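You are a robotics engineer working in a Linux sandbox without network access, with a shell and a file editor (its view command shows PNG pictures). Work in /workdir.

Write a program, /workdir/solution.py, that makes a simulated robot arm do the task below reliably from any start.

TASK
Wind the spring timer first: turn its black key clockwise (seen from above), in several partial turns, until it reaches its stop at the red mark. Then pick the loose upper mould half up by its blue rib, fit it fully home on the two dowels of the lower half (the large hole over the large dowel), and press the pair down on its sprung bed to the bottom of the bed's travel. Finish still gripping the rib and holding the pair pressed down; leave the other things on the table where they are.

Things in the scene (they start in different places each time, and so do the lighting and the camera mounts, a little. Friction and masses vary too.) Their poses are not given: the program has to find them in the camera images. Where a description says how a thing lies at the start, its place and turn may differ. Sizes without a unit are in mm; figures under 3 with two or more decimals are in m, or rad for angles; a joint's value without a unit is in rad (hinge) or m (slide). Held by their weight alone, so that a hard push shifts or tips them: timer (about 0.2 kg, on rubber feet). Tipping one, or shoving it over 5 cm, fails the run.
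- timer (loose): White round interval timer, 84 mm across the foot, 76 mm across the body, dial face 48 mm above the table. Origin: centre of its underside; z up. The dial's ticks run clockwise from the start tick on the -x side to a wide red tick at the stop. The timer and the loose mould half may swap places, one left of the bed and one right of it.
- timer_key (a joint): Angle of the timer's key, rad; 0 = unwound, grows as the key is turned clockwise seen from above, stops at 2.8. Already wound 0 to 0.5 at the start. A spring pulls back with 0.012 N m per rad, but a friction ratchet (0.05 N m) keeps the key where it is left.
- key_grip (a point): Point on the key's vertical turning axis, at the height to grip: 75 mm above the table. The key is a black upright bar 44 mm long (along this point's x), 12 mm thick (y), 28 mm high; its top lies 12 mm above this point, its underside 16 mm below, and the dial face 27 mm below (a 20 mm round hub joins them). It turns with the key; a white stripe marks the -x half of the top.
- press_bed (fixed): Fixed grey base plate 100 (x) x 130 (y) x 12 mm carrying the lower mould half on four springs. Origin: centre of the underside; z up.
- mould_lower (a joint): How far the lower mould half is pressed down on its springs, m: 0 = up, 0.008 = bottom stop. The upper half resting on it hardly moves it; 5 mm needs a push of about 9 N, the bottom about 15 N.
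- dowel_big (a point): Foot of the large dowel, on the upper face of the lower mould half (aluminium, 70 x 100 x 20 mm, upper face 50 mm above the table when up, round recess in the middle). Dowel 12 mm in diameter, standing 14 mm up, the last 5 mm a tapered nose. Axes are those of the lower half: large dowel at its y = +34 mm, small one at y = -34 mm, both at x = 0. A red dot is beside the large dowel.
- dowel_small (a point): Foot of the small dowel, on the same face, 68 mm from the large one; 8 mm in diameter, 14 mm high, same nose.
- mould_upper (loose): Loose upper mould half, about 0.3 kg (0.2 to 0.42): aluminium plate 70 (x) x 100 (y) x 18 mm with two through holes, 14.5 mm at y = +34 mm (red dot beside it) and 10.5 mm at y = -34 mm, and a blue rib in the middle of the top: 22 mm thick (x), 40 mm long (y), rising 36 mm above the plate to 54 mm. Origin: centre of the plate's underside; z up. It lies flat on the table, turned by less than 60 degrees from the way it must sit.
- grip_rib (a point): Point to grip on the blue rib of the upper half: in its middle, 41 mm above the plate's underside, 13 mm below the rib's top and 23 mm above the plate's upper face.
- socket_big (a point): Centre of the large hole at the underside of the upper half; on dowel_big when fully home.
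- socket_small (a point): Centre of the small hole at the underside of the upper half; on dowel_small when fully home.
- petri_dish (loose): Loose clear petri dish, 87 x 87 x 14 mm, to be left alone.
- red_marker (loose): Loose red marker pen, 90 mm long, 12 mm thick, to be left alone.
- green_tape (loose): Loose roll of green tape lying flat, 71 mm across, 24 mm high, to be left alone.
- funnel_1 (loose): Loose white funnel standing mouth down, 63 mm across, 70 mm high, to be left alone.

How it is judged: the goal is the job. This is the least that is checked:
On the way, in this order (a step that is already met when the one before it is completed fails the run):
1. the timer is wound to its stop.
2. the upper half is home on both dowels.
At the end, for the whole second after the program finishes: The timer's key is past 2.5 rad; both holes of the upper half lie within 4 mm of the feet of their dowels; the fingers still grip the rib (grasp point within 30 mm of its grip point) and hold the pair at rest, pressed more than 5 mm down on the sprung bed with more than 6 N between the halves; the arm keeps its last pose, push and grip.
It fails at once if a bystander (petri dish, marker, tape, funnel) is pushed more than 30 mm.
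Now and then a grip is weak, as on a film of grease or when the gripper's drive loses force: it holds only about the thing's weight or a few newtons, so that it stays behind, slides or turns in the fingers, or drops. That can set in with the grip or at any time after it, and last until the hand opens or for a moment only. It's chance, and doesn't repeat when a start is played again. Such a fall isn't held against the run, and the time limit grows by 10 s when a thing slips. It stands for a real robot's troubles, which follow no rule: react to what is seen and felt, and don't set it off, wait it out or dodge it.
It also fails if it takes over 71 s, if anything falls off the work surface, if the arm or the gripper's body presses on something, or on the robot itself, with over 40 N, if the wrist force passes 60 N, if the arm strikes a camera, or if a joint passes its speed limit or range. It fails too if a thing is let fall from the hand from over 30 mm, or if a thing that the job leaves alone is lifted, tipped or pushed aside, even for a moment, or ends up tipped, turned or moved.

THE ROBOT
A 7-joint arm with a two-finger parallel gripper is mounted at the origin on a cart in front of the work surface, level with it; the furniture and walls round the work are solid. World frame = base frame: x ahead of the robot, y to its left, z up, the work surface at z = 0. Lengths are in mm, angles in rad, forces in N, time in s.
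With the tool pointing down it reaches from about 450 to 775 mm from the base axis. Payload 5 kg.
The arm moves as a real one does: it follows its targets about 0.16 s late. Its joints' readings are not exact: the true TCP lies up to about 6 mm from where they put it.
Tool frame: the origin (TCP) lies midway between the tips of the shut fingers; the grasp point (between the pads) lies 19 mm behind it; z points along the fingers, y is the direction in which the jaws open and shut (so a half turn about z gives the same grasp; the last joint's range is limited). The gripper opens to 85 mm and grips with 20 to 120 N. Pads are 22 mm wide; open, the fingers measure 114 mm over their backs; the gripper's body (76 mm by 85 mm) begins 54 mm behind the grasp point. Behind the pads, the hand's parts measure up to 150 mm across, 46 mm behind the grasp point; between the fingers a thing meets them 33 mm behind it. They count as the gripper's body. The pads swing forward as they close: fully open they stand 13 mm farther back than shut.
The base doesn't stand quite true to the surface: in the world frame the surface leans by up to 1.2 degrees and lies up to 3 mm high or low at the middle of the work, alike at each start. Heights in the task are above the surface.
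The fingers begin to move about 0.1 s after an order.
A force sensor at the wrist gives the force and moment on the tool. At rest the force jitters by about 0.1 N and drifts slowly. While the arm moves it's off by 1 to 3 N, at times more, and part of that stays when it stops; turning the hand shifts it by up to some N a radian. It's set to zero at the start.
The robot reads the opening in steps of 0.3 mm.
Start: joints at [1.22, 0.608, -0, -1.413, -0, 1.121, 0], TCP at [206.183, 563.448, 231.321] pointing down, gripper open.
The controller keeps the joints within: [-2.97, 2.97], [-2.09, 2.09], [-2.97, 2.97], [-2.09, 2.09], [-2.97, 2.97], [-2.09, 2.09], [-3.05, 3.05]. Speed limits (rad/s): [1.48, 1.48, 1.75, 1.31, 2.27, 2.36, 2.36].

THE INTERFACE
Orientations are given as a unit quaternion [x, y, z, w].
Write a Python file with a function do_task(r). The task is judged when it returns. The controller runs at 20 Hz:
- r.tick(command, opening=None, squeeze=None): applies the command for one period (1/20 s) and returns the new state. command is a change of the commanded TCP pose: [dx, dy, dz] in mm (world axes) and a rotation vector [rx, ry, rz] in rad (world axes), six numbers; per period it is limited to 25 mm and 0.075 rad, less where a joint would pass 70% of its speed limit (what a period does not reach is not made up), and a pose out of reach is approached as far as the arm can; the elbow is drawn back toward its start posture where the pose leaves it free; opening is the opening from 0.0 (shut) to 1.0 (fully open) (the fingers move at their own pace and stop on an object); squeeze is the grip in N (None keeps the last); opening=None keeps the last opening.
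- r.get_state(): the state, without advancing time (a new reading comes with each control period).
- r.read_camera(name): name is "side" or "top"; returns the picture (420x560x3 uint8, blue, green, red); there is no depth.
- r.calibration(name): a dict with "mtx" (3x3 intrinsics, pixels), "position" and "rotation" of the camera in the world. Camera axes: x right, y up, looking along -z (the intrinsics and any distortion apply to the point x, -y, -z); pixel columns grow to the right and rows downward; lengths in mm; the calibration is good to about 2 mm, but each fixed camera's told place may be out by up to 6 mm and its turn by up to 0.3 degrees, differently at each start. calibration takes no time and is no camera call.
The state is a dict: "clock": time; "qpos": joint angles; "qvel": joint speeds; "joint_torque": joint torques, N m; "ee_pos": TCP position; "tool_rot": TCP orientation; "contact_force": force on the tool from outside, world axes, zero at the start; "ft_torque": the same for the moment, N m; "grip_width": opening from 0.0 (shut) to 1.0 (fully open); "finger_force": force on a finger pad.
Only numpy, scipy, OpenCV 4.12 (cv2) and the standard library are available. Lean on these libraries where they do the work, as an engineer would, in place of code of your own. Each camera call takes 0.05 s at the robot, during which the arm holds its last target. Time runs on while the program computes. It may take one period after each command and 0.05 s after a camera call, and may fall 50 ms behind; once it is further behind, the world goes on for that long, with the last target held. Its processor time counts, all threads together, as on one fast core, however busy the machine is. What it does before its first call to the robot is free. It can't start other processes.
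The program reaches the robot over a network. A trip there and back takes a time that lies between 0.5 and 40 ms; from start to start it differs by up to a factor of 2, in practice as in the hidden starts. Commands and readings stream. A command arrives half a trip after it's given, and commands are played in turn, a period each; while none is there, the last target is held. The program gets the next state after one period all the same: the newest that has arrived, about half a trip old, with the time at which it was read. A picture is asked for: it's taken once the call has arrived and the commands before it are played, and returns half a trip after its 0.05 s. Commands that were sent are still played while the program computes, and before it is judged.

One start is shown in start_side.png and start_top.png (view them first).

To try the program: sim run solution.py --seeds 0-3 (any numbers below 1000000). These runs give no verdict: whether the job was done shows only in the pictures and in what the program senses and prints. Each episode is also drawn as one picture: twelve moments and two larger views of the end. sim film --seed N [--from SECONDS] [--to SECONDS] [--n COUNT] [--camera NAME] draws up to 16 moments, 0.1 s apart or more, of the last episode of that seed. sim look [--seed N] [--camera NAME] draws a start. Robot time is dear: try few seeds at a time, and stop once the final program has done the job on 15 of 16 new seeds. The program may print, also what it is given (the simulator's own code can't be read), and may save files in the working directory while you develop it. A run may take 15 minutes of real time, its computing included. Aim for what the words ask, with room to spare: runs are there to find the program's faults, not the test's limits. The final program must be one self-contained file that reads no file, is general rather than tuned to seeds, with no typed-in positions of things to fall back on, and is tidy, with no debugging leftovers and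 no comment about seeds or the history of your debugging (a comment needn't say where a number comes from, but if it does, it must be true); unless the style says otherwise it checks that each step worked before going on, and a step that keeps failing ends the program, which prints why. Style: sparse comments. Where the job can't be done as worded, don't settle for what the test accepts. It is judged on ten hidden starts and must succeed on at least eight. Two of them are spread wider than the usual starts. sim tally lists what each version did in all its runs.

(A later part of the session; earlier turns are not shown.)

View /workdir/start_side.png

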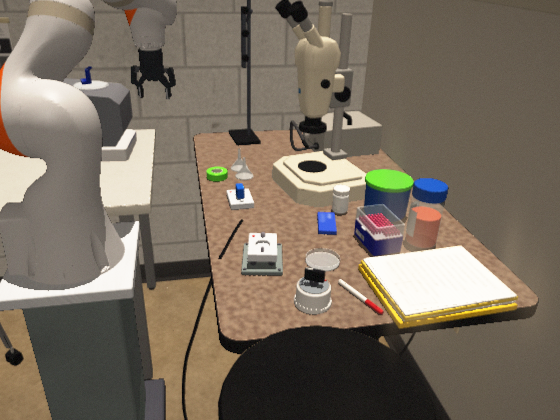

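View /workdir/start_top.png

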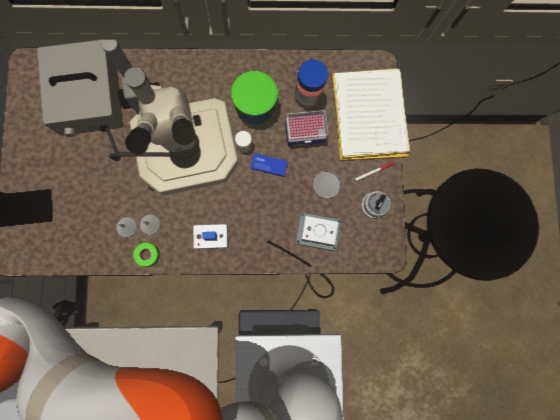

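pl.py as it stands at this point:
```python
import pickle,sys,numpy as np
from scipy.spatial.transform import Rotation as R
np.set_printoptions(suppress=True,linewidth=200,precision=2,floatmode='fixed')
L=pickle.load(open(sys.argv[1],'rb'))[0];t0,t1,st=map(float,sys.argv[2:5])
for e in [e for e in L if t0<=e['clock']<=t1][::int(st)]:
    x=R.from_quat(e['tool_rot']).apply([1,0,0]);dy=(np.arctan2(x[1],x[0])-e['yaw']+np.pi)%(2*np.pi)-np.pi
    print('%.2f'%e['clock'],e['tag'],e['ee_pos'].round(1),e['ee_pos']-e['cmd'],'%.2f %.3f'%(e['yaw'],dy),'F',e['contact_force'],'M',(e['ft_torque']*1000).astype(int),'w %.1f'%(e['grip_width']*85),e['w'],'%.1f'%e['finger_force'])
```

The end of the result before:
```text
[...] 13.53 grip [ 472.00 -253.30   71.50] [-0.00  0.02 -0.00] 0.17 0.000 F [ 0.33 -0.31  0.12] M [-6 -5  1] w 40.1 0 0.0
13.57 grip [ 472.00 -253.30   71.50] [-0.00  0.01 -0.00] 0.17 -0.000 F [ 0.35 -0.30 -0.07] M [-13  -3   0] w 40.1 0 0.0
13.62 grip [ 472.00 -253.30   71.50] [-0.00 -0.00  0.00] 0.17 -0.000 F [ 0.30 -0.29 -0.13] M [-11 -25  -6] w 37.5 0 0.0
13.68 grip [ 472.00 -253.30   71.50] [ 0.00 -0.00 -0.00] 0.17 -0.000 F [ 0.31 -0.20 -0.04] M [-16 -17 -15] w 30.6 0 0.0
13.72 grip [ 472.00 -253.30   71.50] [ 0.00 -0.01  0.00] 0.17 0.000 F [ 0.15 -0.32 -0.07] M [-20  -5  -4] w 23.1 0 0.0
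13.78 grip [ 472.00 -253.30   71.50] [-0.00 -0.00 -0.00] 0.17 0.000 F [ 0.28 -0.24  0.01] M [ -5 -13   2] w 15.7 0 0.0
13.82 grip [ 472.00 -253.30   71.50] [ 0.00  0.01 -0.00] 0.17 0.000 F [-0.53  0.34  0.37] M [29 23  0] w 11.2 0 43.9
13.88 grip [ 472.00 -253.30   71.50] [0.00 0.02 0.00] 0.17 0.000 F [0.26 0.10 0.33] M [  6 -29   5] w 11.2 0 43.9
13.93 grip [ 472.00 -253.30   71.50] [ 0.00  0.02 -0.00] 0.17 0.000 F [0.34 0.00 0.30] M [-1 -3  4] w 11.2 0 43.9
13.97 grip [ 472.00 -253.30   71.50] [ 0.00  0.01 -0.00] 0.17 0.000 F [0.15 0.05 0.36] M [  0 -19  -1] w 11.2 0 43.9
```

```bash
cd /workdir; python3 pl.py log.pkl 14.2 21 2; python3 pl.py log.pkl 25.6 27 1; python3 - <<'E'
import pickle,cv2,numpy as np
P=pickle.load(open('log.pkl','rb'))[1]
cv2.imwrite('T.png',np.vstack([np.hstack([p[2] for p in P[1:4]]),np.hstack([p[3] for p in P[1:4]])]))
E
```

View /workdir/T.png

View /workdir/pics/film_13_0.png

```text
14.22 grip [ 472.00 -253.30   71.50] [-0.00  0.01 -0.01] 0.17 0.000 F [0.25 0.06 0.11] M [-27  -1   2] w 11.2 0 43.9
14.48 press [ 472.00 -253.30   71.50] [-0.01 -0.00  0.19] 0.17 0.000 F [0.13 0.00 0.26] M [-19  11 -13] w 11.2 None 43.9
14.58 press [ 472.00 -253.30   71.40] [0.00 0.02 0.32] 0.17 0.000 F [-0.08  0.75  2.34] M [116  89 -18] w 11.2 None 44.1
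14.68 press [ 472.00 -253.20   71.30] [0.03 0.06 0.43] 0.17 0.000 F [-0.83  1.83  6.33] M [301 238 -21] w 11.2 None 44.8
14.78 press [ 472.00 -253.20   71.20] [0.04 0.10 0.32] 0.17 0.000 F [-1.84  2.93 10.81] M [533 460 -13] w 11.2 None 45.4
14.88 press [ 472.00 -253.20   71.20] [0.04 0.12 0.28] 0.17 0.000 F [-2.51  3.25 12.82] M [586 586 -13] w 11.2 None 45.7
14.98 press [ 472.00 -253.20   71.20] [0.04 0.12 0.27] 0.17 0.000 F [-2.66  3.44 13.44] M [605 629 -15] w 11.2 None 45.8
15.08 press [ 472.00 -253.20   71.20] [0.04 0.12 0.27] 0.17 0.000 F [-2.76  3.56 13.69] M [612 658 -19] w 11.2 None 45.8
15.18 turn [ 472.00 -253.20   71.20] [0.04 0.11 0.26] 0.15 0.022 F [-2.68  3.65 13.66] M [637 633   7] w 11.2 None 45.8
15.28 turn [ 472.20 -253.20   71.20] [0.17 0.07 0.26] 0.10 0.064 F [-0.79  2.53 11.18] M [352 244  47] w 11.2 None 45.5
15.38 turn [ 472.20 -253.20   71.20] [0.17 0.06 0.27] 0.02 0.113 F [-0.58  2.33 12.06] M [490 229  57] w 11.2 None 45.5
15.48 turn [ 472.20 -253.20   71.20] [0.17 0.09 0.26] -0.07 0.143 F [-0.99  3.34 13.36] M [621 216  49] w 11.2 None 45.7
15.58 turn [ 472.20 -253.20   71.20] [0.18 0.14 0.27] -0.16 0.155 F [-0.63  2.75 13.66] M [756 186  62] w 11.2 None 45.8
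15.68 turn [ 472.20 -253.10   71.20] [0.20 0.18 0.28] -0.25 0.158 F [ 0.38  4.22 13.63] M [916 140  52] w 11.2 None 45.9
15.78 turn [ 472.20 -253.10   71.20] [0.23 0.23 0.29] -0.34 0.159 F [ 0.57  5.66 14.89] M [1043  113   61] w 11.2 None 46.0
15.88 turn [ 472.20 -253.00   71.20] [0.25 0.27 0.30] -0.43 0.160 F [ 0.91  5.81 15.19] M [1165   52   59] w 11.2 None 46.1
15.98 turn [ 472.30 -253.00   71.20] [0.29 0.31 0.32] -0.52 0.160 F [ 0.53  5.97 16.20] M [1314  -14   58] w 11.2 None 46.2
16.08 turn [ 472.30 -253.00   71.20] [0.33 0.34 0.34] -0.61 0.160 F [ 1.59  6.18 16.49] M [1447  -75   64] w 11.2 None 46.3
16.18 turn [ 472.40 -253.00   71.30] [0.38 0.28 0.34] -0.70 0.160 F [ 1.20  5.36 16.21] M [1278 -241   53] w 11.2 None 46.1
16.28 turn [ 472.40 -253.00   71.30] [0.41 0.32 0.36] -0.78 0.160 F [ 1.93  5.49 16.08] M [1380 -303   56] w 11.2 None 46.2
16.38 turn [ 472.40 -253.00   71.30] [0.45 0.35 0.37] -0.87 0.160 F [ 1.01  5.84 16.62] M [1493 -386   62] w 11.2 None 46.3
16.48 turn [ 472.50 -253.00   71.30] [0.49 0.26 0.37] -0.96 0.160 F [ 2.89  5.48 14.98] M [1247 -518   56] w 11.2 None 46.1
16.58 turn [ 472.50 -253.00   71.30] [0.53 0.29 0.39] -1.05 0.160 F [ 2.36  5.83 15.39] M [1322 -607   56] w 11.2 None 46.1
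16.68 turn [ 472.60 -253.00   71.30] [0.56 0.30 0.40] -1.14 0.160 F [ 1.67  3.96 12.84] M [ 733 -505   61] w 11.2 None 45.7
16.78 turn [ 472.60 -253.10   71.30] [0.57 0.22 0.39] -1.23 0.160 F [ 3.09  5.34 15.13] M [1153 -753   68] w 11.2 None 46.0
16.88 turn [ 472.60 -253.10   71.30] [0.62 0.24 0.40] -1.32 0.160 F [ 4.80  4.97 15.34] M [1206 -864   64] w 11.2 None 46.0
16.98 turn [ 472.60 -253.10   71.30] [0.61 0.16 0.40] -1.41 0.160 F [ 4.13  4.13 14.23] M [ 951 -855   74] w 11.2 None 45.9
17.08 turn [ 472.60 -253.10   71.30] [0.65 0.16 0.41] -1.50 0.160 F [ 4.62  3.60 15.23] M [ 997 -973   72] w 11.2 None 45.9
17.18 turn [ 472.60 -253.20   71.30] [0.63 0.09 0.40] -1.59 0.160 F [ 3.47  3.77 13.25] M [ 766 -928   66] w 11.2 None 45.8
17.28 turn [ 472.70 -253.20   71.30] [0.68 0.10 0.41] -1.68 0.160 F [ 4.22  3.51 13.34] M [  777 -1044    73] w 11.2 None 45.8
17.38 turn [ 472.60 -253.30   71.30] [0.65 0.02 0.39] -1.77 0.160 F [ 4.12  1.97 11.56] M [ 532 -971   75] w 11.2 None 45.6
17.48 turn [ 472.70 -253.30   71.30] [0.69 0.02 0.40] -1.86 0.160 F [ 5.46  2.93 11.22] M [  552 -1082    77] w 11.2 None 45.6
17.58 turn [ 472.70 -253.30   71.30] [ 0.67 -0.03  0.39] -1.94 0.160 F [ 4.38  1.28 10.46] M [ 230 -965   62] w 11.2 None 45.4
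17.68 turn [ 472.70 -253.40   71.30] [ 0.70 -0.08  0.41] -2.03 0.160 F [ 3.67  2.00 11.45] M [  288 -1101    79] w 11.2 None 45.5
17.78 turn [ 472.70 -253.40   71.30] [ 0.73 -0.09  0.42] -2.12 0.160 F [ 4.62  1.11 11.36] M [  301 -1197    69] w 11.2 None 45.5
17.88 turn [ 472.70 -253.50   71.30] [ 0.69 -0.16  0.40] -2.21 0.160 F [ 5.07  0.98 10.61] M [   45 -1070    80] w 11.2 None 45.4
17.98 turn [ 472.70 -253.50   71.30] [ 0.72 -0.18  0.41] -2.29 0.152 F [ 3.55  1.01 10.74] M [   26 -1145    70] w 11.2 None 45.4
18.08 turn [ 472.60 -253.50   71.30] [ 0.66 -0.21  0.38] -2.35 0.118 F [ 4.51 -0.14 10.05] M [ -139 -1016    91] w 11.2 None 45.3
18.18 turn [ 472.70 -253.50   71.30] [ 0.69 -0.24  0.40] -2.37 0.072 F [ 3.82 -1.69  9.30] M [ -190 -1015    70] w 11.2 None 45.3
18.28 creep [ 472.70 -253.60   71.30] [ 0.70 -0.28  0.39] -2.40 0.057 F [ 4.77 -1.51  9.36] M [ -311 -1041    71] w 11.2 None 45.2
18.38 creep [ 472.60 -253.60   71.30] [ 0.63 -0.29  0.37] -2.43 0.055 F [ 4.35 -1.39  9.72] M [-347 -900   69] w 11.2 None 45.2
18.48 creep [ 472.60 -253.60   71.30] [ 0.63 -0.31  0.37] -2.46 0.054 F [ 3.81 -2.06  8.45] M [-398 -918   71] w 11.2 None 45.2
18.58 creep [ 472.60 -253.60   71.30] [ 0.64 -0.32  0.38] -2.49 0.054 F [ 3.58 -1.49  9.03] M [-435 -920   69] w 11.2 None 45.1
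18.68 creep [ 472.60 -253.60   71.30] [ 0.64 -0.34  0.38] -2.52 0.054 F [ 3.66 -1.78  8.47] M [-455 -916   90] w 11.2 None 45.1
18.78 creep [ 472.60 -253.60   71.30] [ 0.59 -0.33  0.36] -2.55 0.054 F [ 3.26 -1.98  9.14] M [-520 -787   71] w 11.2 None 45.1
18.88 creep [ 472.60 -253.70   71.30] [ 0.60 -0.36  0.37] -2.58 0.054 F [ 3.59 -1.83  8.57] M [-550 -811   77] w 11.2 None 45.1
18.98 creep [ 472.60 -253.70   71.30] [ 0.60 -0.37  0.37] -2.61 0.054 F [ 3.54 -2.74  8.09] M [-584 -803   91] w 11.2 None 45.1
19.08 creep [ 472.60 -253.70   71.30] [ 0.60 -0.39  0.37] -2.64 0.054 F [ 2.97 -2.81  7.60] M [-634 -813   87] w 11.2 None 45.1
19.18 creep [ 472.50 -253.70   71.30] [ 0.56 -0.39  0.35] -2.67 0.054 F [ 2.40 -2.81  8.71] M [-639 -697   87] w 11.2 None 45.1
19.28 creep [ 472.60 -253.70   71.30] [ 0.57 -0.41  0.36] -2.70 0.054 F [ 2.43 -2.83  7.81] M [-692 -704   81] w 11.2 None 45.0
19.38 creep [ 472.40 -253.60   71.20] [ 0.42 -0.31  0.33] -2.73 0.054 F [ 0.18 -1.74  9.73] M [-372 -117  133] w 11.2 None 45.3
19.48 creep [ 472.30 -253.50   71.20] [ 0.33 -0.24  0.32] -2.76 0.054 F [-0.69 -1.10 10.70] M [-269   30  135] w 11.2 None 45.4
19.58 creep [ 472.30 -253.50   71.20] [ 0.30 -0.22  0.32] -2.79 0.054 F [-0.05 -0.69 10.88] M [-234   70  139] w 11.2 None 45.4
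19.68 creep [ 472.30 -253.50   71.20] [ 0.30 -0.21  0.32] -2.82 0.054 F [-0.77 -0.30 10.54] M [-232   69  142] w 11.2 None 45.4
19.78 creep [ 472.30 -253.50   71.20] [ 0.30 -0.21  0.32] -2.82 0.025 F [-0.49 -0.76 11.01] M [-239   83  137] w 11.2 None 45.5
19.88 creep [ 472.30 -253.50   71.20] [ 0.30 -0.21  0.31] -2.82 0.008 F [-0.97 -0.96 11.05] M [-241   75  135] w 11.2 None 45.5
19.98 open [ 472.30 -253.50   71.20] [ 0.29 -0.21  0.31] -2.82 0.003 F [-0.71 -1.01 11.22] M [-256   94  140] w 11.2 60 45.5
20.08 open [ 472.20 -253.50   71.20] [ 0.24 -0.19  0.25] -2.82 0.001 F [-0.99 -0.66 -0.69] M [-24  40   0] w 13.6 60 0.0
20.18 open [ 472.00 -253.30   70.90] [-0.00 -0.00  0.00] -2.82 0.000 F [-0.61 -0.64  0.14] M [-31  23 -15] w 28.2 60 0.0
20.28 open [ 472.00 -253.30   70.90] [-0.01  0.00 -0.01] -2.82 0.000 F [-0.69 -0.75  0.23] M [-32   7  -4] w 43.1 60 0.0
20.38 open [ 472.00 -253.30   70.90] [-0.01  0.00 -0.01] -2.82 0.000 F [-0.57 -0.65  0.14] M [-30  16  -8] w 57.7 60 0.0
20.48 open [ 472.00 -253.30   70.90] [-0.01 -0.00 -0.01] -2.82 0.000 F [-0.62 -0.66  0.07] M [-29  19  -5] w 60.1 60 0.0
20.58 open [ 472.00 -253.30   70.90] [-0.01 -0.00 -2.01] -2.82 0.000 F [-0.58 -0.61  0.13] M [-12  12   0] w 60.1 None 0.0
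20.68 open [ 471.90 -253.30   71.70] [ -0.07   0.05 -11.18] -2.82 -0.000 F [-0.16 -0.84 -1.45] M [-26   4 -10] w 60.1 None 0.0
20.78 open [ 471.90 -253.20   77.00] [ -0.12   0.10 -23.87] -2.82 0.000 F [-1.73 -1.51 -1.11] M [-24  21 -15] w 60.1 None 0.0
20.88 open [ 472.00 -253.20   89.10] [ -0.03   0.11 -29.80] -2.82 0.000 F [ 0.02 -1.17 -1.64] M [-46  33   6] w 60.1 None 0.0
20.98 open [ 472.20 -253.30  105.50] [  0.20   0.02 -23.39] -2.82 0.000 F [-0.47 -2.14  0.06] M [-35  16   8] w 60.1 None 0.0
25.60 ribtop [462.70 204.50  63.40] [-0.01  0.00  1.43] -0.80 0.000 F [ 0.49 -1.13 -0.05] M [-35 -10   2] w 0.0 None 0.0
25.65 ribtop [462.70 204.50  63.00] [-0.01 -0.00  1.42] -0.80 0.000 F [ 0.31 -0.79  0.07] M [-35 -25 -19] w 0.0 None 0.0
25.70 ribtop [462.70 204.50  62.60] [-0.00 -0.00  1.43] -0.80 -0.000 F [ 0.04 -0.92  0.42] M [-27 -17  -2] w 0.0 None 0.0
25.75 ribtop [462.70 204.50  62.20] [-0.00 -0.00  1.43] -0.80 0.000 F [ 0.11 -0.69  0.65] M [-20  -7  -1] w 0.0 None 0.0
25.80 ribtop [462.70 204.50  61.80] [ 0.00 -0.01  1.43] -0.80 -0.000 F [ 0.03 -0.86  0.12] M [-30 -15   0] w 0.0 None 0.0
25.85 ribtop [462.70 204.50  61.40] [-0.00 -0.00  1.42] -0.80 -0.000 F [ 0.39 -0.98  0.34] M [-27 -16 -13] w 0.0 None 0.0
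25.90 ribtop [462.70 204.50  61.00] [-0.01 -0.00  1.42] -0.80 0.000 F [ 0.27 -0.66  0.12] M [-28 -11 -12] w 0.0 None 0.0
25.95 ribtop [462.70 204.50  60.60] [-0.00 -0.01  1.43] -0.80 0.000 F [ 0.43 -0.67  0.50] M [-23 -19  -3] w 0.0 None 0.0
26.00 ribtop [462.70 204.50  60.20] [-0.00  0.01  1.43] -0.80 0.000 F [ 0.16 -0.86  0.28] M [-33 -15 -17] w 0.0 None 0.0
26.05 ribtop [462.70 204.50  59.80] [-0.00 -0.00  1.43] -0.80 0.000 F [ 0.15 -0.99  0.33] M [-39 -13  -3] w 0.0 None 0.0
26.10 ribtop [462.70 204.50  59.40] [ 0.00 -0.01  1.43] -0.80 -0.000 F [ 0.38 -0.92  0.67] M [-24 -12 -16] w 0.0 None 0.0
26.15 ribtop [462.70 204.50  59.00] [-0.00 -0.00  1.43] -0.80 -0.000 F [ 0.54 -1.07  0.18] M [-32 -13 -12] w 0.0 None 0.0
26.20 ribtop [462.70 204.50  58.60] [-0.00 -0.00  1.42] -0.80 0.000 F [ 0.11 -0.98 -0.09] M [-22 -13 -11] w 0.0 None 0.0
26.25 ribtop [462.70 204.50  58.20] [-0.00 -0.00  1.43] -0.80 0.000 F [ 0.30 -0.95  0.30] M [-29 -13 -12] w 0.0 None 0.0
26.30 ribtop [462.70 204.50  58.00] [0.03 0.02 1.58] -0.80 0.000 F [-4.11 -2.41 23.60] M [-428  991   -2] w 0.0 None 11.8
26.35 ribtop [462.80 204.50  57.80] [0.08 0.05 1.47] -0.80 0.000 F [-7.60 -4.04 39.20] M [-740 1753   -9] w 0.0 None 19.5
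26.40 ribtop [462.80 204.60  57.70] [0.12 0.07 1.37] -0.80 0.000 F [-10.73  -5.31  52.86] M [-1023  2462   -12] w 0.0 None 26.3
26.45 ribtop [462.80 204.60  57.70] [0.14 0.09 1.31] -0.80 0.000 F [-12.80  -6.01  60.47] M [-1196  2902    -7] w 0.0 None 30.1
```

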